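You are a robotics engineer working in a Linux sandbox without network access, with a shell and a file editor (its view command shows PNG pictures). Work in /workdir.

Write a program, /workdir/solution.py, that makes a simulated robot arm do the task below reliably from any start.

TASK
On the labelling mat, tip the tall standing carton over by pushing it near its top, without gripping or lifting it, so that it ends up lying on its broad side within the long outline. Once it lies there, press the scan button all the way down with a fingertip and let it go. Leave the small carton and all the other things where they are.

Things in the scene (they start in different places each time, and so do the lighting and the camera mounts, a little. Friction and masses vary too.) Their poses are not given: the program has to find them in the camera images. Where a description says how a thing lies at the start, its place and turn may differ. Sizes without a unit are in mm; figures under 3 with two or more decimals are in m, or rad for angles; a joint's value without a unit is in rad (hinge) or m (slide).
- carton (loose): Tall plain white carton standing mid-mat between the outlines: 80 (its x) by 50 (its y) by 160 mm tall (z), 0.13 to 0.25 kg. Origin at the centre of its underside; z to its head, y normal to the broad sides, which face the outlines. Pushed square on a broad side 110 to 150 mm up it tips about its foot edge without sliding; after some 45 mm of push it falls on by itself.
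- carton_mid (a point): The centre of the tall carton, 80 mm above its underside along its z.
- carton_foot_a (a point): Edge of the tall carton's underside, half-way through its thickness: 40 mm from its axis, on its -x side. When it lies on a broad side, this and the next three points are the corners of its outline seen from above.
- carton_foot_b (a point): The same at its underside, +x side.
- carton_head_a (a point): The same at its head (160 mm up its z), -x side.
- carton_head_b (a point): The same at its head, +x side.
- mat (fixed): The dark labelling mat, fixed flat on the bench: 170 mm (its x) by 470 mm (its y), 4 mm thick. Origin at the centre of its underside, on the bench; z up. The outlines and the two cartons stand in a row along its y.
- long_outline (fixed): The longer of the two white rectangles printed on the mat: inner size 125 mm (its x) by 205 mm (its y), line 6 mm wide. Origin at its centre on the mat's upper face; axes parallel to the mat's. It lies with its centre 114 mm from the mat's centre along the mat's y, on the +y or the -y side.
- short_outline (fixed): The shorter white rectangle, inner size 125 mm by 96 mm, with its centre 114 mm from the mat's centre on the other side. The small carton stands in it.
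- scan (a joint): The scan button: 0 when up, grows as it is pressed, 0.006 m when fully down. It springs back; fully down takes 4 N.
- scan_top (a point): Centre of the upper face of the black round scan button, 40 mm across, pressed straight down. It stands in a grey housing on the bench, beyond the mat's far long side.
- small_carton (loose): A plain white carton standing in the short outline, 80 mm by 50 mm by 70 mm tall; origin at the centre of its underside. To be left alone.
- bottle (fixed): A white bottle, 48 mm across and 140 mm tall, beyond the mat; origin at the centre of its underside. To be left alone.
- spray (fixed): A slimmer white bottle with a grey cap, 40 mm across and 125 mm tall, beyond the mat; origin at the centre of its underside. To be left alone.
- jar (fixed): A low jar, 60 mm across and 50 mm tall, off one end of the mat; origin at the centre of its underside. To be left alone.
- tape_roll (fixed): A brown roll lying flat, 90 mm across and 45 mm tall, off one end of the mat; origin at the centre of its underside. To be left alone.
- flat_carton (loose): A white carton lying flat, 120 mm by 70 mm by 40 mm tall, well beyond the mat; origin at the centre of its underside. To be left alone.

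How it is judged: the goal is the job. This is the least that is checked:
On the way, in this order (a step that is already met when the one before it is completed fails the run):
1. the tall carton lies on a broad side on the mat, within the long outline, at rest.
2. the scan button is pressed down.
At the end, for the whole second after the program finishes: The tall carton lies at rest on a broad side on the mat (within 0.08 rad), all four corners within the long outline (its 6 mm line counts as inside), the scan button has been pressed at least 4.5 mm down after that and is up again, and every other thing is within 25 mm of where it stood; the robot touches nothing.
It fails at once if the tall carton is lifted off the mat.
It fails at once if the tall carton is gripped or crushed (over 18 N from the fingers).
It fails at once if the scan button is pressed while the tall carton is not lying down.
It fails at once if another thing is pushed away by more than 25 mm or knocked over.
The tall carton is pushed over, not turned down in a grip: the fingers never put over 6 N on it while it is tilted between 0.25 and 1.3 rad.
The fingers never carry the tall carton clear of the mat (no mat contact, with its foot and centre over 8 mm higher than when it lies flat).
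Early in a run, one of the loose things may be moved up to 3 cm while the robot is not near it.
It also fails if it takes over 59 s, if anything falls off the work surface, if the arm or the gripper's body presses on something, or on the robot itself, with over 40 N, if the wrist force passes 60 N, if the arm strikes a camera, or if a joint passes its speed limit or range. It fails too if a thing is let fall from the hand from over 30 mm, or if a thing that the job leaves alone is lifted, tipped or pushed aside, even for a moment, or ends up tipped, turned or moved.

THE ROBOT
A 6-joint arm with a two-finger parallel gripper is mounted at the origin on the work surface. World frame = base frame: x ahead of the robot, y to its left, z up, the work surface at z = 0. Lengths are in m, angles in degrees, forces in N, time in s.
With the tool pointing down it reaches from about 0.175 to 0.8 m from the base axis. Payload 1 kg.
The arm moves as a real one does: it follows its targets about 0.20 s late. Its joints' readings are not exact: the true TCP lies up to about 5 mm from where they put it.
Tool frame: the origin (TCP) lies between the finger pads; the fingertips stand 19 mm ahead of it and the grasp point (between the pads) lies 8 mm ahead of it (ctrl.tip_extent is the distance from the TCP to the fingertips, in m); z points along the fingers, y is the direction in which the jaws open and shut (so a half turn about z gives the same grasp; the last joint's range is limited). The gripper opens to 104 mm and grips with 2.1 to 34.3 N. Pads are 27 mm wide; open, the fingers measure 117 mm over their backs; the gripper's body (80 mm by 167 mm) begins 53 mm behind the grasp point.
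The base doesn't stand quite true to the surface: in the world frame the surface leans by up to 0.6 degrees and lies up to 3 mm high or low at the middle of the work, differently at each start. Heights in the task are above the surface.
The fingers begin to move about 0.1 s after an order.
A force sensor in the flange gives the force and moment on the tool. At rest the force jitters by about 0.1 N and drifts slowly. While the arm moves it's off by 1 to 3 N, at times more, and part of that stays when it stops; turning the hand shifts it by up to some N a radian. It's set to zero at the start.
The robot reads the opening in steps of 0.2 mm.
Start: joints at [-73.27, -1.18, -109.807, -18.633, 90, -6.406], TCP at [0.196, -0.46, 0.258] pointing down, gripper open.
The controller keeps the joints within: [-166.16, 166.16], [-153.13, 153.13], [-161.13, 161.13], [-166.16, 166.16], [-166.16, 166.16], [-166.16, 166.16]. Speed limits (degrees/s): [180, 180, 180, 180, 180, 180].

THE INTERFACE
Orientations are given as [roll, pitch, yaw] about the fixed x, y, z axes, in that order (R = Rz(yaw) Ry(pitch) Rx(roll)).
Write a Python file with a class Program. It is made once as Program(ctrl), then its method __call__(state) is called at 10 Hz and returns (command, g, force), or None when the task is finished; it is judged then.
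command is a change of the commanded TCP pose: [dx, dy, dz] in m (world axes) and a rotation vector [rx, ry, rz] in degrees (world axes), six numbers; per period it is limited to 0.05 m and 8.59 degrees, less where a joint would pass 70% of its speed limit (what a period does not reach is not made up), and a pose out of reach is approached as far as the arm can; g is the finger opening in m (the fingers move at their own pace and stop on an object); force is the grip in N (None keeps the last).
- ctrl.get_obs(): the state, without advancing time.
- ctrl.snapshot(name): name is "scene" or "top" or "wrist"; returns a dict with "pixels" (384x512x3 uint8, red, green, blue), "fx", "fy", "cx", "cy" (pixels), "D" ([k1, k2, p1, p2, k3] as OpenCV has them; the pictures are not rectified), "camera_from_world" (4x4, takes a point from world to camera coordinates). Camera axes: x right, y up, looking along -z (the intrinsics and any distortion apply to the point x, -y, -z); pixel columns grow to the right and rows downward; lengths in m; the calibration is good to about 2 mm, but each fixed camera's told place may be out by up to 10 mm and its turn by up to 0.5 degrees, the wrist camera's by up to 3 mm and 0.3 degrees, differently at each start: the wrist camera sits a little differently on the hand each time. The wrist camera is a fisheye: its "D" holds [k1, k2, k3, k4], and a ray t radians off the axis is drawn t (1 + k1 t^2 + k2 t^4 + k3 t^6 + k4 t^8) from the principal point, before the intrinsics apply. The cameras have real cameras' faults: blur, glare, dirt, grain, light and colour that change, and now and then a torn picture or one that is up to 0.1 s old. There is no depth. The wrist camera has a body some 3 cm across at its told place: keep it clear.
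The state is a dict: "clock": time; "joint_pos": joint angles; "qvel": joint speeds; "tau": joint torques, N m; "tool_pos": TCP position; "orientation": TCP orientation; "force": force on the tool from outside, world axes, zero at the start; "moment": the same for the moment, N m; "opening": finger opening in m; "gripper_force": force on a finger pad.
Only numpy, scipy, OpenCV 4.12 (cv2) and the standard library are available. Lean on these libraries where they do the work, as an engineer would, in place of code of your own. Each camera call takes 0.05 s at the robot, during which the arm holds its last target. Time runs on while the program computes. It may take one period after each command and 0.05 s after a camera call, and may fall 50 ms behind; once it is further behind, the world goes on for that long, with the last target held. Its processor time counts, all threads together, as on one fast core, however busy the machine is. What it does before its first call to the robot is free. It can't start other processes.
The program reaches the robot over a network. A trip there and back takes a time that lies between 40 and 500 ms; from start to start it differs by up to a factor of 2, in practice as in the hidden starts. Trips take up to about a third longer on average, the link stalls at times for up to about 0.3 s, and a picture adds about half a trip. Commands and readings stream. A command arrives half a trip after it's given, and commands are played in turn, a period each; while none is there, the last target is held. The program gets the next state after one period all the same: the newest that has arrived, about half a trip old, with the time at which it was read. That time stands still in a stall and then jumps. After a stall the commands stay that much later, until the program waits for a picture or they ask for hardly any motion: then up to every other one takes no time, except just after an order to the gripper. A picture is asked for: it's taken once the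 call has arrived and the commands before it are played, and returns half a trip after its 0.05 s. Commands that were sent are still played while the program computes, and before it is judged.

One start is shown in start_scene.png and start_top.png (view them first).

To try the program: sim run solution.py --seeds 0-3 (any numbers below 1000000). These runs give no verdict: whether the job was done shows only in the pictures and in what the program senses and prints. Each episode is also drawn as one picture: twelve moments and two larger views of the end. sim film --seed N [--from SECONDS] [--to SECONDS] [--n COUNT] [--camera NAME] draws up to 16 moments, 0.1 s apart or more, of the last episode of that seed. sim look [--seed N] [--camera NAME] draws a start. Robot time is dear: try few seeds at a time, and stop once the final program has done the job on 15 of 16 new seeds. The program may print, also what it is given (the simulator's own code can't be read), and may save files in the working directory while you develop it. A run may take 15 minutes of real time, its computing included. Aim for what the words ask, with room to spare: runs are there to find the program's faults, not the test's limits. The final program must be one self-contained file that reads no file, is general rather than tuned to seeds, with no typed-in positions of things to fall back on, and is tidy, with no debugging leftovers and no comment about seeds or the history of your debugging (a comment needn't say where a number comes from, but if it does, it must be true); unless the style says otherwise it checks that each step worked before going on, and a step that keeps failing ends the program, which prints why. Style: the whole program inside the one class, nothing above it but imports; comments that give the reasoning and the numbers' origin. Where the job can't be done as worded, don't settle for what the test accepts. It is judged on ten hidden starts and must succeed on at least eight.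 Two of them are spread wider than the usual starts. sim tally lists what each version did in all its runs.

View /workdir/start_scene.png

View /workdir/start_top.png

```bash
cd /workdir; ls -la; sim --help; sim run --help; sim look --help; sim film --help; nproc; python3 -c "import matplotlib; print('mpl')"
```

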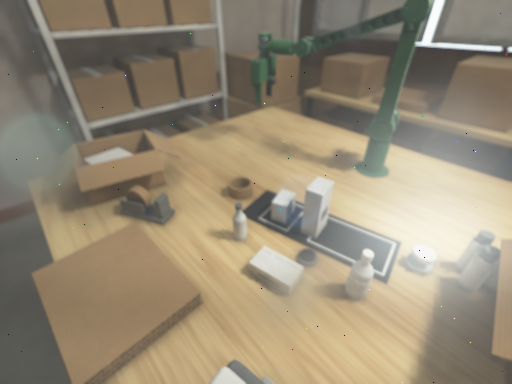

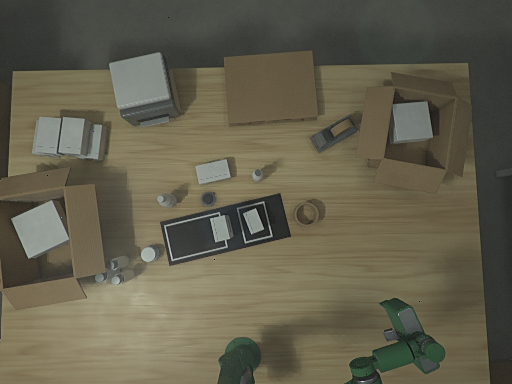

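```text
total 448
drwxr-xr-x  3 agent agent   4096 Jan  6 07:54 .
drwxr-xr-x 23 root  root    4096 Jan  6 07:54 ..
drwxr-xr-x  2 agent agent   4096 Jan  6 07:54 pics
-rw-r--r--  1 agent agent 191163 Jan  1  1970 start_scene.png
-rw-r--r--  1 agent agent 250702 Jan  1  1970 start_top.png
usage: sim [-h] {run,look,film,tally} ...

positional arguments:
  {run,look,film,tally}

options:
  -h, --help            show this help message and exit
usage: sim run [-h] [--seeds SEEDS] [--film] program

positional arguments:
  program

options:
  -h, --help     show this help message and exit
  --seeds SEEDS
  --film
usage: sim look [-h] [--seed SEED] [--camera CAMERA]

options:
  -h, --help       show this help message and exit
  --seed SEED
  --camera CAMERA
usage: sim film [-h] [--seed SEED] [--from START] [--to STOP] [--n N]
                [--camera CAMERA]

options:
  -h, --help       show this help message and exit
  --seed SEED
  --from START
  --to STOP
  --n N
  --camera CAMERA
4
Traceback (most recent call last):
  File "<string>", line 1, in <module>
    import matplotlib; print('mpl')
    ^^^^^^^^^^^^^^^^^
ModuleNotFoundError: No module named 'matplotlib'
```

```bash
cd /workdir; for s in 1 2 3 4 5 6; do sim look --seed $s --camera top; done; sim look --seed 1 --camera wrist; sim look --seed 1; ls pics; sim tally
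```

```text
picture: /workdir/pics/look_1.png
picture: /workdir/pics/look_2.png
picture: /workdir/pics/look_3.png
picture: /workdir/pics/look_4.png
picture: /workdir/pics/look_5.png
picture: /workdir/pics/look_6.png
picture: /workdir/pics/look_7.png
picture: /workdir/pics/look_8.png
look_1.png
look_2.png
look_3.png
look_4.png
look_5.png
look_6.png
look_7.png
look_8.png
no runs yet
```

```bash
cd /workdir; python3 -c "
import cv2,numpy as np
I=[cv2.imread(f'pics/look_{i}.png') for i in range(1,9)]
print([i.shape for i in I])
I=[cv2.resize(i,(640,480)) for i in I[:6]]
cv2.imwrite('m.png',np.vstack([np.hstack(I[:3]),np.hstack(I[3:])]))"
```

View /workdir/m.png

View /workdir/pics/look_7.png

View /workdir/pics/look_8.png

```text
[(384, 512, 3), (384, 512, 3), (384, 512, 3), (384, 512, 3), (384, 512, 3), (384, 512, 3), (384, 512, 3), (384, 512, 3)]
```

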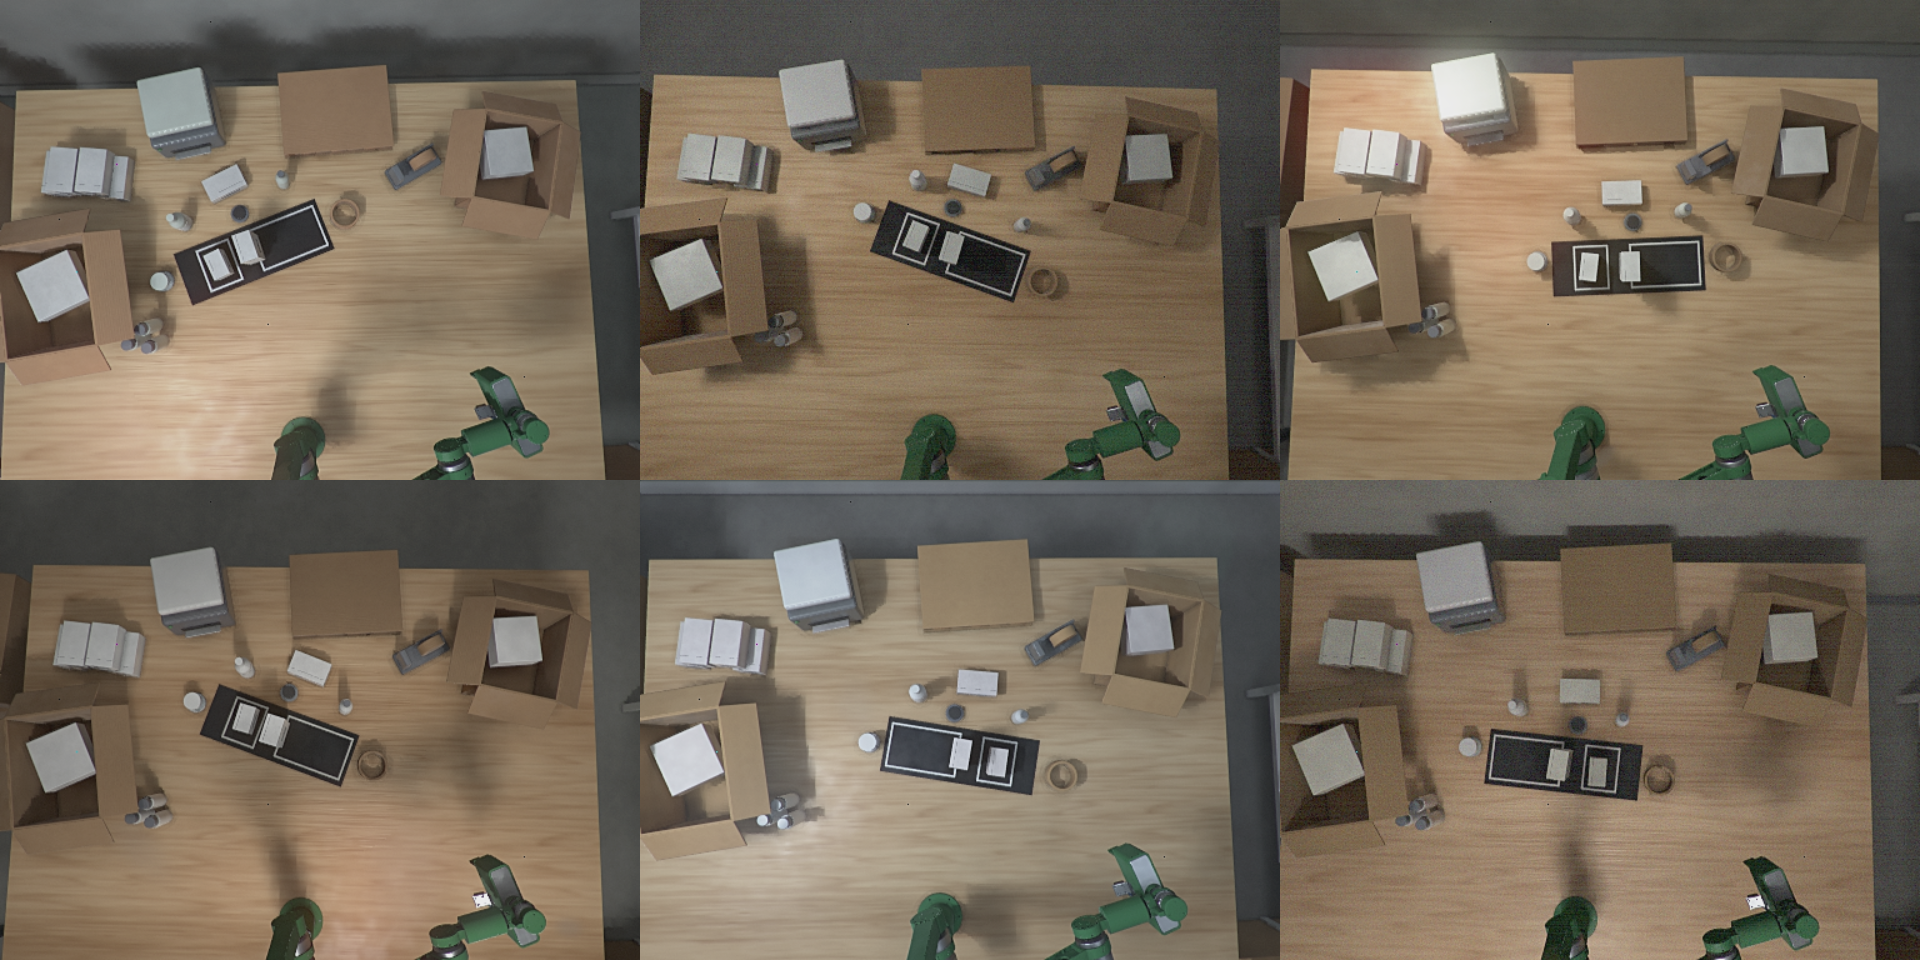

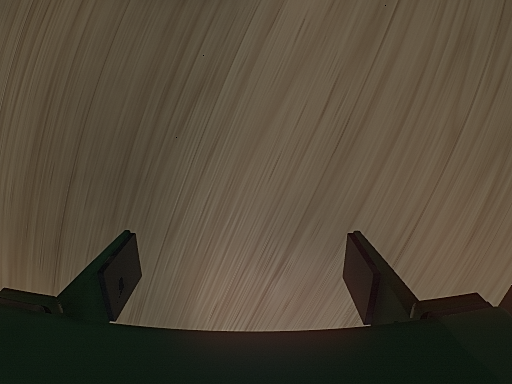

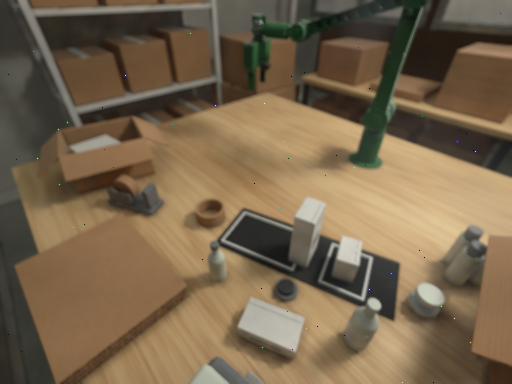

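```bash
cd /workdir; mkdir -p data; cat > probe.py <<'E'
import numpy as np, pickle, time, os
from scipy.spatial.transform import Rotation as Ro
class Program:
    def __init__(s,ctrl):
        s.c=ctrl; s.log=[]; s.g=s.run(); s.id=len(os.listdir('/workdir/data'))
    def __call__(s,st):
        s.st=st
        return next(s.g,None)
    def snap(s,n):
        d=s.c.snapshot(n); o=s.c.get_obs(); s.log.append((n,d,o)); return d
    def move(s,p,R,n):
        dp=(np.array(p)-s.p); dr=(R*s.R.inv()).as_rotvec(degrees=True)
        w=np.diff(.5-.5*np.cos(np.linspace(0,np.pi,n+1)))
        for k in w: yield (np.r_[dp*k,dr*k],0.0,10)
        s.p=np.array(p); s.R=R
        for i in range(8): yield (np.zeros(6),0.0,10)
        print(s.st['clock'],s.st['tool_pos'],s.st['orientation'],s.st['joint_pos'],s.st['force'])
    def run(s):
        print(s.st, s.c.tip_extent)
        s.p=np.array(s.st['tool_pos']); s.R=Ro.from_euler('xyz',s.st['orientation'],degrees=True)
        for n in ('top','scene','wrist'):
            d=s.snap(n); print(n,{k:v for k,v in d.items() if k!='pixels'},s.c.get_obs()['clock'])
        T=np.linalg.inv(d['camera_from_world'])
        print('cam in tool',s.R.inv().apply(T[:3,3]-s.p), s.R.inv().as_matrix()@T[:3,:3])
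        R0=s.R
        yield from s.move([.42,0,.30],Ro.from_euler('z',67,degrees=True)*R0,25)
        s.snap('wrist'); s.snap('top')
        pickle.dump(s.log,open(f'/workdir/data/p{s.id}.pkl','wb'))
E
sim run probe.py --seeds 0
```

```text
seed 0: ran (6.82 s)
  peaks (forces smoothed over 0.04 s; joint_speed as a share of its limit): {'wrist_N': 0.73, 'joint_speed': 0.27}
  printed:
    {'clock': 0.0, 'joint_pos': array([ -73.15034928,   -1.17810471, -110.02398445,  -18.34622464,
             90.09083825,   -6.40726471]), 'qvel': array([ 0.04783143, -0.04105879, -0.09863327, -0.04224016, -0.07818985,
           -0.01299786]), 'tau': array([ 1.89841812e-03, -1.03735618e+01,  9.14317518e+00, -1.84855026e+00,
           -8.51256498e-03,  1.15740966e-02]), 'tool_pos': array([ 0.19708592, -0.45731739,  0.25482203]), 'orientation': array([-179.85396892,    0.48639698,  -66.7428608 ]), 'force': array([0., 0., 0.]), 'moment': array([-7.03074123e-05, -9.89247752e-04,  5.98406253e-04]), 'gripper_force': 0.0, 'opening': 0.103819} 0.019
    top {'fx': 330.00533333333334, 'fy': 330.00533333333334, 'cx': 255.5, 'cy': 191.5, 'D': array([-0.,  0.,  0.,  0.,  0.]), 'camera_from_world': array([[-0.01019718, -0.99994109, -0.00372036, -0.06236003],
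           [ 0.99758204, -0.01042877,  0.06871183, -0.59885328],
           [-0.06874659, -0.00301069,  0.99762961, -1.22160949],
           [ 0.        ,  0.        ,  0.        ,  1.        ]])} 0.2667
    scene {'fx': 263.04, 'fy': 263.04, 'cx': 255.5, 'cy': 191.5, 'D': array([-0.0076,  0.0103,  0.    ,  0.    ,  0.    ]), 'camera_from_world': array([[-0.76554784,  0.6432031 ,  0.01504273,  0.47275081],
           [-0.40160635, -0.49600161,  0.7698667 ,  0.11576798],
           [ 0.50264187,  0.58332853,  0.63802741, -1.11511278],
           [ 0.        ,  0.        ,  0.        ,  1.        ]])} 0.7083
    wrist {'fx': 335.44000000000005, 'fy': 335.20000000000005, 'cx': 255.5, 'cy': 191.5, 'D': array([-0.012,  0.   ,  0.   ,  0.   ]), 'camera_from_world': array([[-0.91880672, -0.39470071, -0.00235567, -0.00571103],
           [ 0.37904462, -0.88066558, -0.28417127, -0.4395403 ],
           [ 0.11008805, -0.26199138,  0.95877064, -0.53075304],
           [ 0.        ,  0.        ,  0.        ,  1.        ]])} 1.1667
    cam in tool [ 0.07316696  0.0068778  -0.12977396] [[-1.50360599e-04  9.61151218e-01  2.76022307e-01]
     [ 9.99999970e-01  1.97431106e-04 -1.42744092e-04]
     [-1.91694048e-04  2.76022277e-01 -9.61151219e-01]]
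    4.4333 [ 0.41922033 -0.00261546  0.30262421] [-1.79990063e+02  6.11546660e-03  9.49392132e-02] [  -8.00621541  -17.06493987 -115.83257106   -8.76017645   90.00897583
       -8.10115468] [-6.1613107  -2.2325119  -1.09325914]
seed 0 drawn, picture: /workdir/pics/film_1_0.png
1 run
```

```bash
cd /workdir; python3 -c "
import cv2,numpy as np,pickle
L=pickle.load(open('data/p0.pkl','rb'))
cv2.imwrite('m.png',np.hstack([cv2.resize(L[i][1]['pixels'][...,::-1],None,fx=2,fy=2,interpolation=cv2.INTER_CUBIC) for i in (3,4)]))"
```

View /workdir/m.png

View /workdir/pics/film_1_0.png

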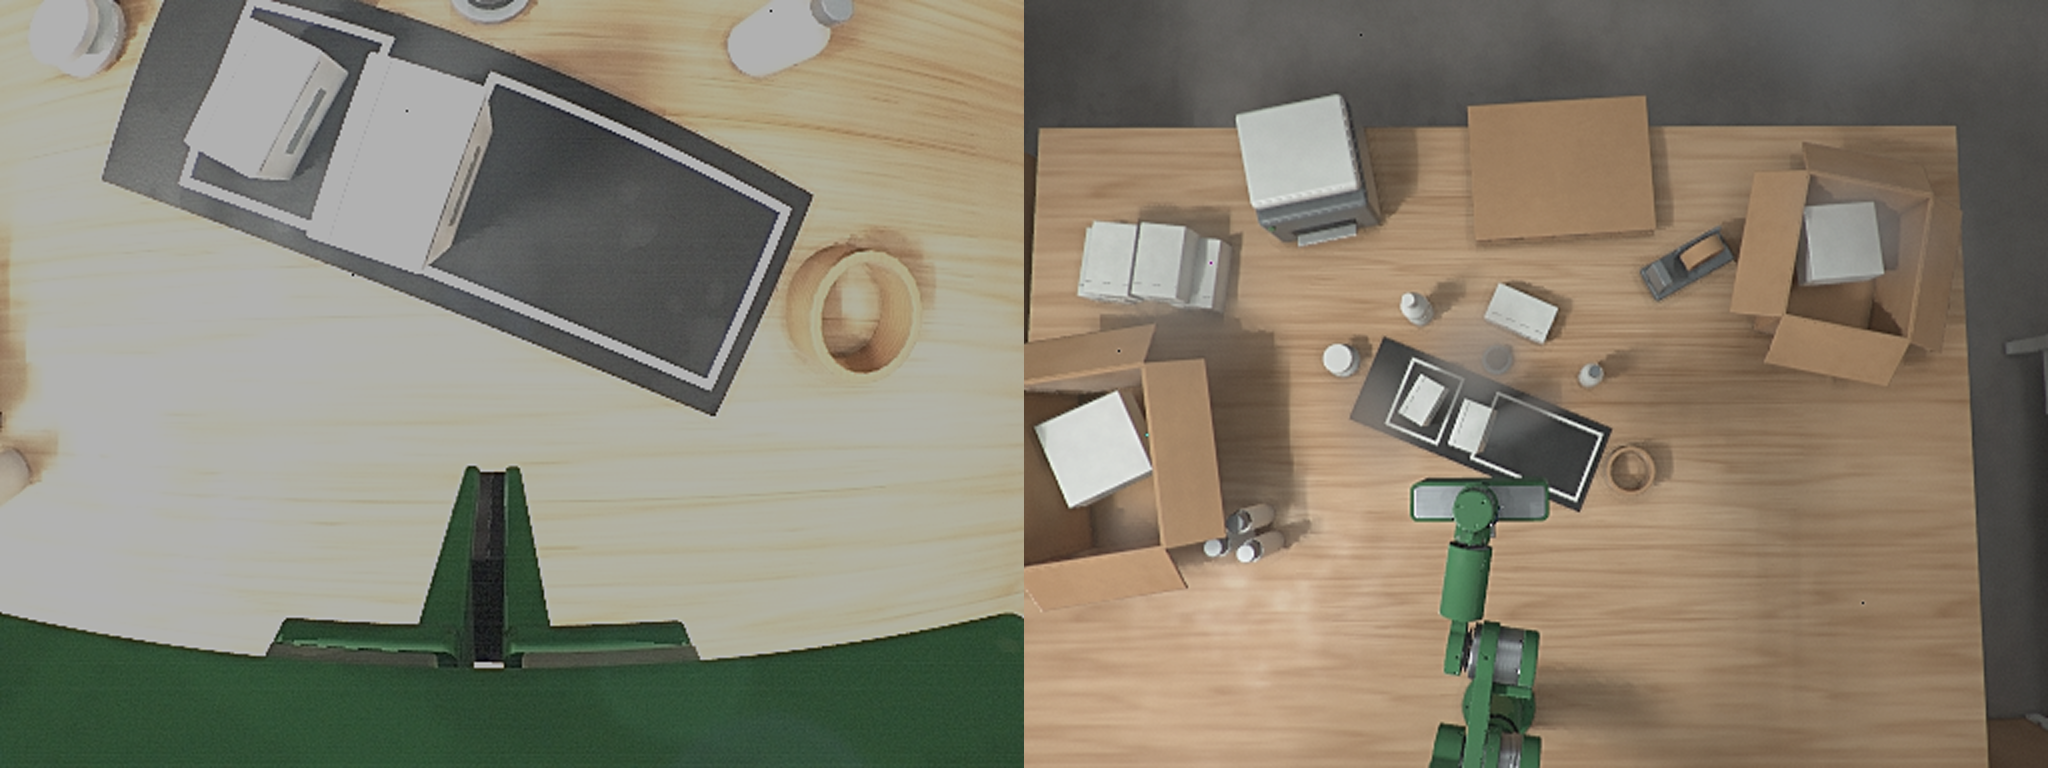

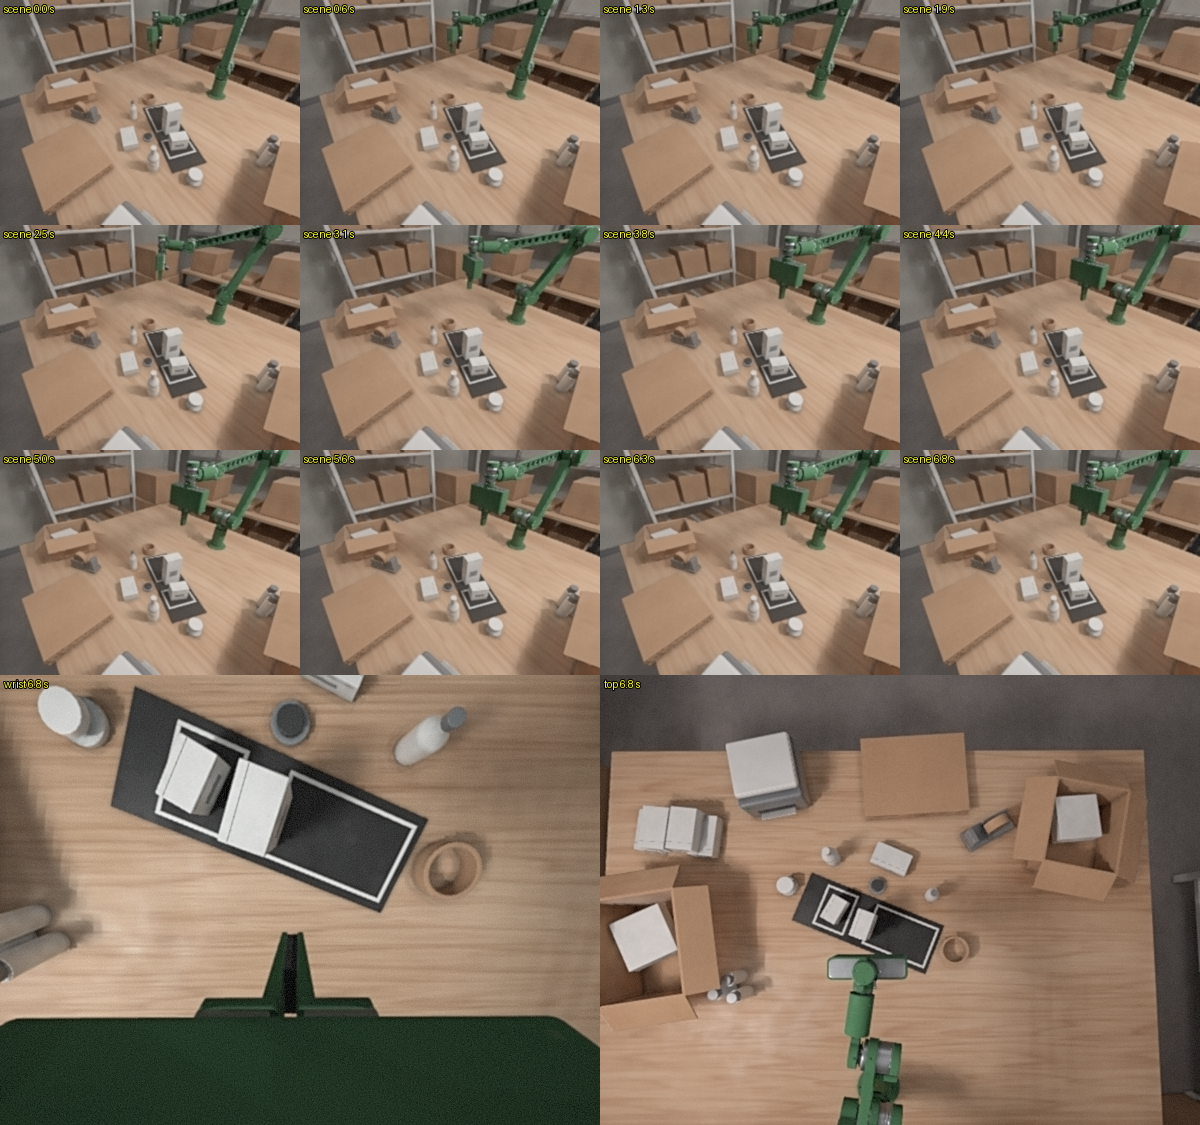

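```bash
cd /workdir; cat > solution.py <<'E'
import itertools
from types import SimpleNamespace

import cv2
import numpy as np
from scipy.ndimage import map_coordinates
from scipy.optimize import minimize
from scipy.spatial.transform import Rotation


class Program:
    MAT_HALF = (0.085, 0.235)
    MAT_THICK = 0.004
    LINE = 0.006
    LONG = (0.114, 0.0625, 0.1025)
    SHORT = (-0.114, 0.0625, 0.048)
    STANDING = (0.080, 0.050, 0.160)
    LYING = (0.080, 0.160, 0.050)
    BUTTON_RADIUS = 0.020

    def __init__(self, ctrl):
        self.ctrl = ctrl

    # ------------------------------------------------------------------ geometry

    @staticmethod
    def place(pose, points):
        """Points (n, 3) of a level frame, in the frame its pose (..., [x, y, z, yaw]) is given in."""
        x, y, z, yaw = np.moveaxis(np.asarray(pose, float)[..., None], -2, 0)
        u, v, w = np.asarray(points, float).T
        cos, sin = np.cos(yaw), np.sin(yaw)
        return np.stack([x + cos * u - sin * v, y + sin * u + cos * v, z + w], -1)

    @staticmethod
    def grid(*axes):
        return np.stack(np.meshgrid(*axes, indexing="ij"), -1).reshape(-1, len(axes))

    def rectangle(self, centre_y, half_x, half_y):
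        return np.array([[-half_x, centre_y - half_y, 0], [half_x, centre_y - half_y, 0],
                         [half_x, centre_y + half_y, 0], [-half_x, centre_y + half_y, 0]])

    def mat_rectangles(self):
        """The mat's borders, outermost first, each with +1 if it is brighter inside, else -1."""
        borders = [(self.rectangle(0, *self.MAT_HALF), -1)]
        for y, half_x, half_y in (self.LONG, self.SHORT):
            borders += [(self.rectangle(y, half_x + self.LINE, half_y + self.LINE), 1),
                        (self.rectangle(y, half_x, half_y), -1)]
        return borders

    # ------------------------------------------------------------------ pictures

    def plan_view(self, shot, centre, half, step):
        """Redraw a picture as if the camera looked straight down: pixels become squares of side
        `step` on the plane z = 0, columns along world x and rows along world -y."""
        pose = np.linalg.inv(shot["camera_from_world"])
        eye = pose[:3, 3]
        flip = np.diag([1.0, -1.0, -1.0])
        size = int(2 * half / step)
        focal = eye[2] / step
        axis = size / 2 + (eye[:2] - centre[:2]) * [1, -1] / step
        lens = np.array([[shot["fx"], 0, shot["cx"]], [0, shot["fy"], shot["cy"]], [0, 0, 1]])
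        ideal = np.array([[focal, 0, axis[0]], [0, focal, axis[1]], [0, 0, 1]])
        model = cv2.fisheye if len(shot["D"]) == 4 else cv2
        maps = model.initUndistortRectifyMap(lens, np.asarray(shot["D"], float), flip @ pose[:3, :3] @ flip,
                                             ideal, (size, size), cv2.CV_32FC1)
        grey = cv2.cvtColor(shot["pixels"], cv2.COLOR_RGB2GRAY).astype(np.float32)
        grey = cv2.remap(grey, *maps, cv2.INTER_LINEAR, borderMode=cv2.BORDER_REPLICATE)
        return SimpleNamespace(grey=grey, eye=eye, focal=focal, axis=axis, step=step)

    @staticmethod
    def project(view, points):
        ray = points - view.eye
        return view.axis + view.focal * ray[..., :2] * [1, -1] / -ray[..., 2:]

    @staticmethod
    def sample(image, pixels):
        return map_coordinates(image, [pixels[..., 1], pixels[..., 0]], order=1)

    @staticmethod
    def edge_field(view, blur):
        """Brightness gradient (x + iy) scaled by the strongest one nearby, so that an edge under
        glare or in shade counts about 1 like any other, while grain stays near 0."""
        smooth = cv2.GaussianBlur(view.grey, (0, 0), blur)
        gx, gy = (cv2.Sobel(smooth, cv2.CV_32F, dx, 1 - dx, scale=1 / 8) for dx in (1, 0))
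        reach = 2 * int(2 * blur + 1) + 1
        peak = cv2.blur(cv2.dilate(cv2.magnitude(gx, gy), np.ones((reach, reach))), (reach, reach))
        scale = np.hypot(peak, 6.0 / blur)
        return gx / scale, gy / scale

    def support(self, field, start, end, weight, count):
        """How well segments (..., n, 2) lie on edges that are brighter on their left, from above."""
        along = end - start
        pixels = start[..., None, :] + along[..., None, :] * ((np.arange(count) + 0.5) / count)[:, None]
        gx, gy = (self.sample(g, pixels).mean(-1) for g in field)
        flux = weight * (gx * along[..., 1] - gy * along[..., 0])
        return flux.sum(-1) / (np.abs(weight) * np.linalg.norm(along, axis=-1)).sum(-1)

    @staticmethod
    def climb(score, guess, steps):
        """The nearest maximum of score, and its value; steps give each unknown's scale."""
        n = len(guess)
        best = minimize(lambda d: -score(guess + d * steps), np.zeros(n), method="Nelder-Mead",
                        options=dict(initial_simplex=np.vstack([np.zeros(n), np.eye(n)]),
                                     xatol=0.05, fatol=1e-3, maxfev=200))
        return guess + best.x * steps, -best.fun

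    def search_mat(self, shot):
        """Rough pose of the mat anywhere within reach, by matching a drawing of it at every turn."""
        step = 0.005
        view = self.plan_view(shot, np.array([0.45, 0.0]), 0.65, step)

        def band_pass(image):
            return cv2.GaussianBlur(image, (0, 0), 0.8) - cv2.GaussianBlur(image, (0, 0), 5)

        image = band_pass(np.log(view.grey + 20))
        size = int(0.56 / step)
        best = (-1,)
        for yaw in np.radians(np.arange(0, 360, 4)):
            drawing = np.full((size, size), 200, np.uint8)
            for corners, sign in self.mat_rectangles():
                pixels = size / 2 + self.place([0, 0, 0, yaw], corners)[:, :2] * [1, -1] / step
                cv2.fillConvexPoly(drawing, np.int32(pixels * 16), 255 * (sign > 0), cv2.LINE_AA, 4)
            match = cv2.matchTemplate(image, band_pass(np.float32(drawing)), cv2.TM_CCOEFF_NORMED)
            _, score, _, corner = cv2.minMaxLoc(match)
            best = max(best, (score, corner, yaw))
        score, corner, yaw = best
        xy = view.eye[:2] + (np.add(corner, size / 2) - view.axis) * [1, -1] * step
        return np.array([*xy, self.MAT_THICK, yaw]), score

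    def fit_mat(self, view, guess, spread):
        borders = self.mat_rectangles()
        start = np.vstack([corners for corners, _ in borders])
        end = np.vstack([np.roll(corners, -1, 0) for corners, _ in borders])
        sign = np.repeat([s for _, s in borders], 4)

        def score(pose, field, count=24):
            return self.support(field, self.project(view, self.place(pose, start)),
                                self.project(view, self.place(pose, end)), sign, count)

        coarse, fine = self.edge_field(view, 2.5), self.edge_field(view, 1.2)
        shifts = np.arange(-spread, spread + 1e-6, 0.004)
        poses = guess + self.grid(shifts, shifts, [0], np.radians([-2, 0, 2]))
        pose = poses[np.argmax(score(poses, coarse, 5))]
        steps = np.array([0.002, 0.002, 0.004, 0.01])
        pose, _ = self.climb(lambda p: score(p, coarse), pose, steps)
        return self.climb(lambda p: score(p, fine), pose, steps / 2)
E
for s in $(seq 7 30); do sim look --seed $s --camera top; done >/dev/null; ls pics | wc -l
cat > t1.py <<'E'
import cv2,numpy as np,pickle,time
from solution import Program
P=Program(None)
L=pickle.load(open('data/p0.pkl','rb'))
out=[]
for i in list(range(1,7))+list(range(9,33)):
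    sh=dict(L[0][1]); sh['pixels']=cv2.imread(f'pics/look_{i}.png')[...,::-1].copy()
    t=time.time(); m,s=P.search_mat(sh); t1=time.time()
    v=P.plan_view(sh,m,0.36,0.002); m2,q=P.fit_mat(v,m,0.008)
    print(i,m.round(3),round(s,2),m2.round(3),round(np.degrees(m2[3]),1),round(q,2),round(t1-t,2),round(time.time()-t1,2))
    im=cv2.cvtColor(np.uint8(v.grey),cv2.COLOR_GRAY2BGR)
    # mat-aligned crop
    yaw=m2[3] if np.cos(m2[3])>0 else m2[3]+np.pi
    g=P.grid(np.arange(.26,-.12,-.002),np.arange(.3,-.3,-.002),[0]); px=P.project(v,P.place([*m2[:3],yaw],g))
    out.append(np.uint8(P.sample(v.grey,px).reshape(190,300)))
cv2.imwrite('m.png',np.vstack([np.hstack(out[i:i+6]) for i in range(0,30,6)]))
E
python3 t1.py
```

View /workdir/m.png

```text
33
1 [0.565 0.135 0.004 3.491] 0.44 [ 0.567  0.136 -0.014  3.511] 201.2 0.79 0.3 0.06
2 [ 0.565 -0.04   0.004  2.793] 0.49 [ 0.566 -0.039 -0.017  2.789] 159.8 0.79 0.33 0.05
3 [ 0.52  -0.15   0.004  3.142] 0.41 [ 0.519 -0.155 -0.016  3.173] 181.8 0.81 0.35 0.06
4 [0.555 0.05  0.004 2.793] 0.42 [ 0.556  0.059 -0.024  2.779] 159.2 0.76 0.35 0.06
5 [ 4.900e-01 -7.000e-02  4.000e-03  6.144e+00] 0.47 [ 0.491 -0.068 -0.007  6.114] 350.3 0.8 0.32 0.05
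6 [4.650e-01 4.500e-02 4.000e-03 6.144e+00] 0.52 [ 4.650e-01  4.400e-02 -6.000e-03  6.164e+00] 353.2 0.79 0.3 0.05
9 [0.55  0.04  0.004 2.862] 0.49 [ 5.490e-01  4.000e-02 -1.000e-03  2.885e+00] 165.3 0.77 0.32 0.07
10 [0.485 0.075 0.004 0.209] 0.52 [ 0.482  0.077 -0.001  0.196] 11.2 0.78 0.42 0.03
11 [ 0.47  -0.015  0.004  0.209] 0.42 [ 0.471 -0.017 -0.017  0.237] 13.6 0.78 0.39 0.06
12 [ 0.55  -0.01   0.004  2.793] 0.41 [ 0.553 -0.008 -0.025  2.824] 161.8 0.8 0.33 0.05
13 [4.900e-01 1.500e-02 4.000e-03 5.864e+00] 0.34 [ 0.494  0.022 -0.026  5.904] 338.3 0.79 0.33 0.04
14 [0.57  0.085 0.004 2.862] 0.5 [ 0.568  0.082 -0.004  2.868] 164.3 0.78 0.29 0.05
15 [0.5   0.055 0.004 2.932] 0.42 [ 0.501  0.054 -0.017  2.951] 169.1 0.77 0.3 0.06
16 [ 0.505 -0.12   0.004  0.279] 0.43 [ 0.503 -0.12  -0.011  0.259] 14.8 0.78 0.3 0.05
17 [5.150e-01 1.150e-01 4.000e-03 5.864e+00] 0.42 [ 0.517  0.115 -0.017  5.893] 337.7 0.79 0.33 0.06
18 [ 0.495 -0.14   0.004  3.002] 0.44 [ 0.493 -0.14  -0.012  3.028] 173.5 0.78 0.32 0.08
19 [ 5.200e-01 -5.000e-02  4.000e-03  6.144e+00] 0.52 [ 5.21e-01 -4.80e-02 -4.00e-03  6.15e+00] 352.4 0.78 0.36 0.06
20 [ 5.150e-01 -2.000e-02  4.000e-03  5.934e+00] 0.44 [ 0.513 -0.022 -0.023  5.914] 338.9 0.79 0.36 0.04
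21 [5.200e-01 7.000e-02 4.000e-03 5.934e+00] 0.45 [ 0.522  0.076 -0.014  5.922] 339.3 0.78 0.38 0.05
22 [ 0.52  -0.045  0.004  0.   ] 0.42 [ 0.519 -0.043 -0.014  0.011] 0.7 0.78 0.33 0.05
23 [4.750e-01 6.000e-02 4.000e-03 5.934e+00] 0.5 [0.478 0.061 0.009 5.965] 341.7 0.78 0.32 0.04
24 [ 0.52  -0.14   0.004  0.14 ] 0.52 [ 0.52  -0.137  0.012  0.12 ] 6.9 0.76 0.33 0.05
25 [ 0.53  -0.075  0.004  2.793] 0.42 [ 0.53  -0.077 -0.026  2.801] 160.5 0.79 0.34 0.05
26 [ 0.55  -0.1    0.004  3.142] 0.44 [ 0.554 -0.101 -0.009  3.112] 178.3 0.81 0.34 0.04
27 [ 0.57  -0.145  0.004  3.072] 0.4 [ 0.572 -0.148 -0.025  3.053] 174.9 0.79 0.31 0.06
28 [ 0.585 -0.12   0.004  0.14 ] 0.42 [ 0.585 -0.12  -0.025  0.14 ] 8.0 0.8 0.3 0.04
29 [ 0.47  -0.15   0.004  3.002] 0.4 [ 0.472 -0.154 -0.022  2.971] 170.2 0.78 0.3 0.05
30 [0.465 0.045 0.004 2.723] 0.39 [ 0.466  0.047 -0.021  2.747] 157.4 0.77 0.31 0.05
31 [ 0.585 -0.105  0.004  2.932] 0.49 [ 0.583 -0.104  0.005  2.965] 169.9 0.78 0.37 0.07
32 [ 0.49  -0.1    0.004  0.07 ] 0.49 [ 0.488 -0.097  0.002  0.092] 5.3 0.8 0.39 0.05
```

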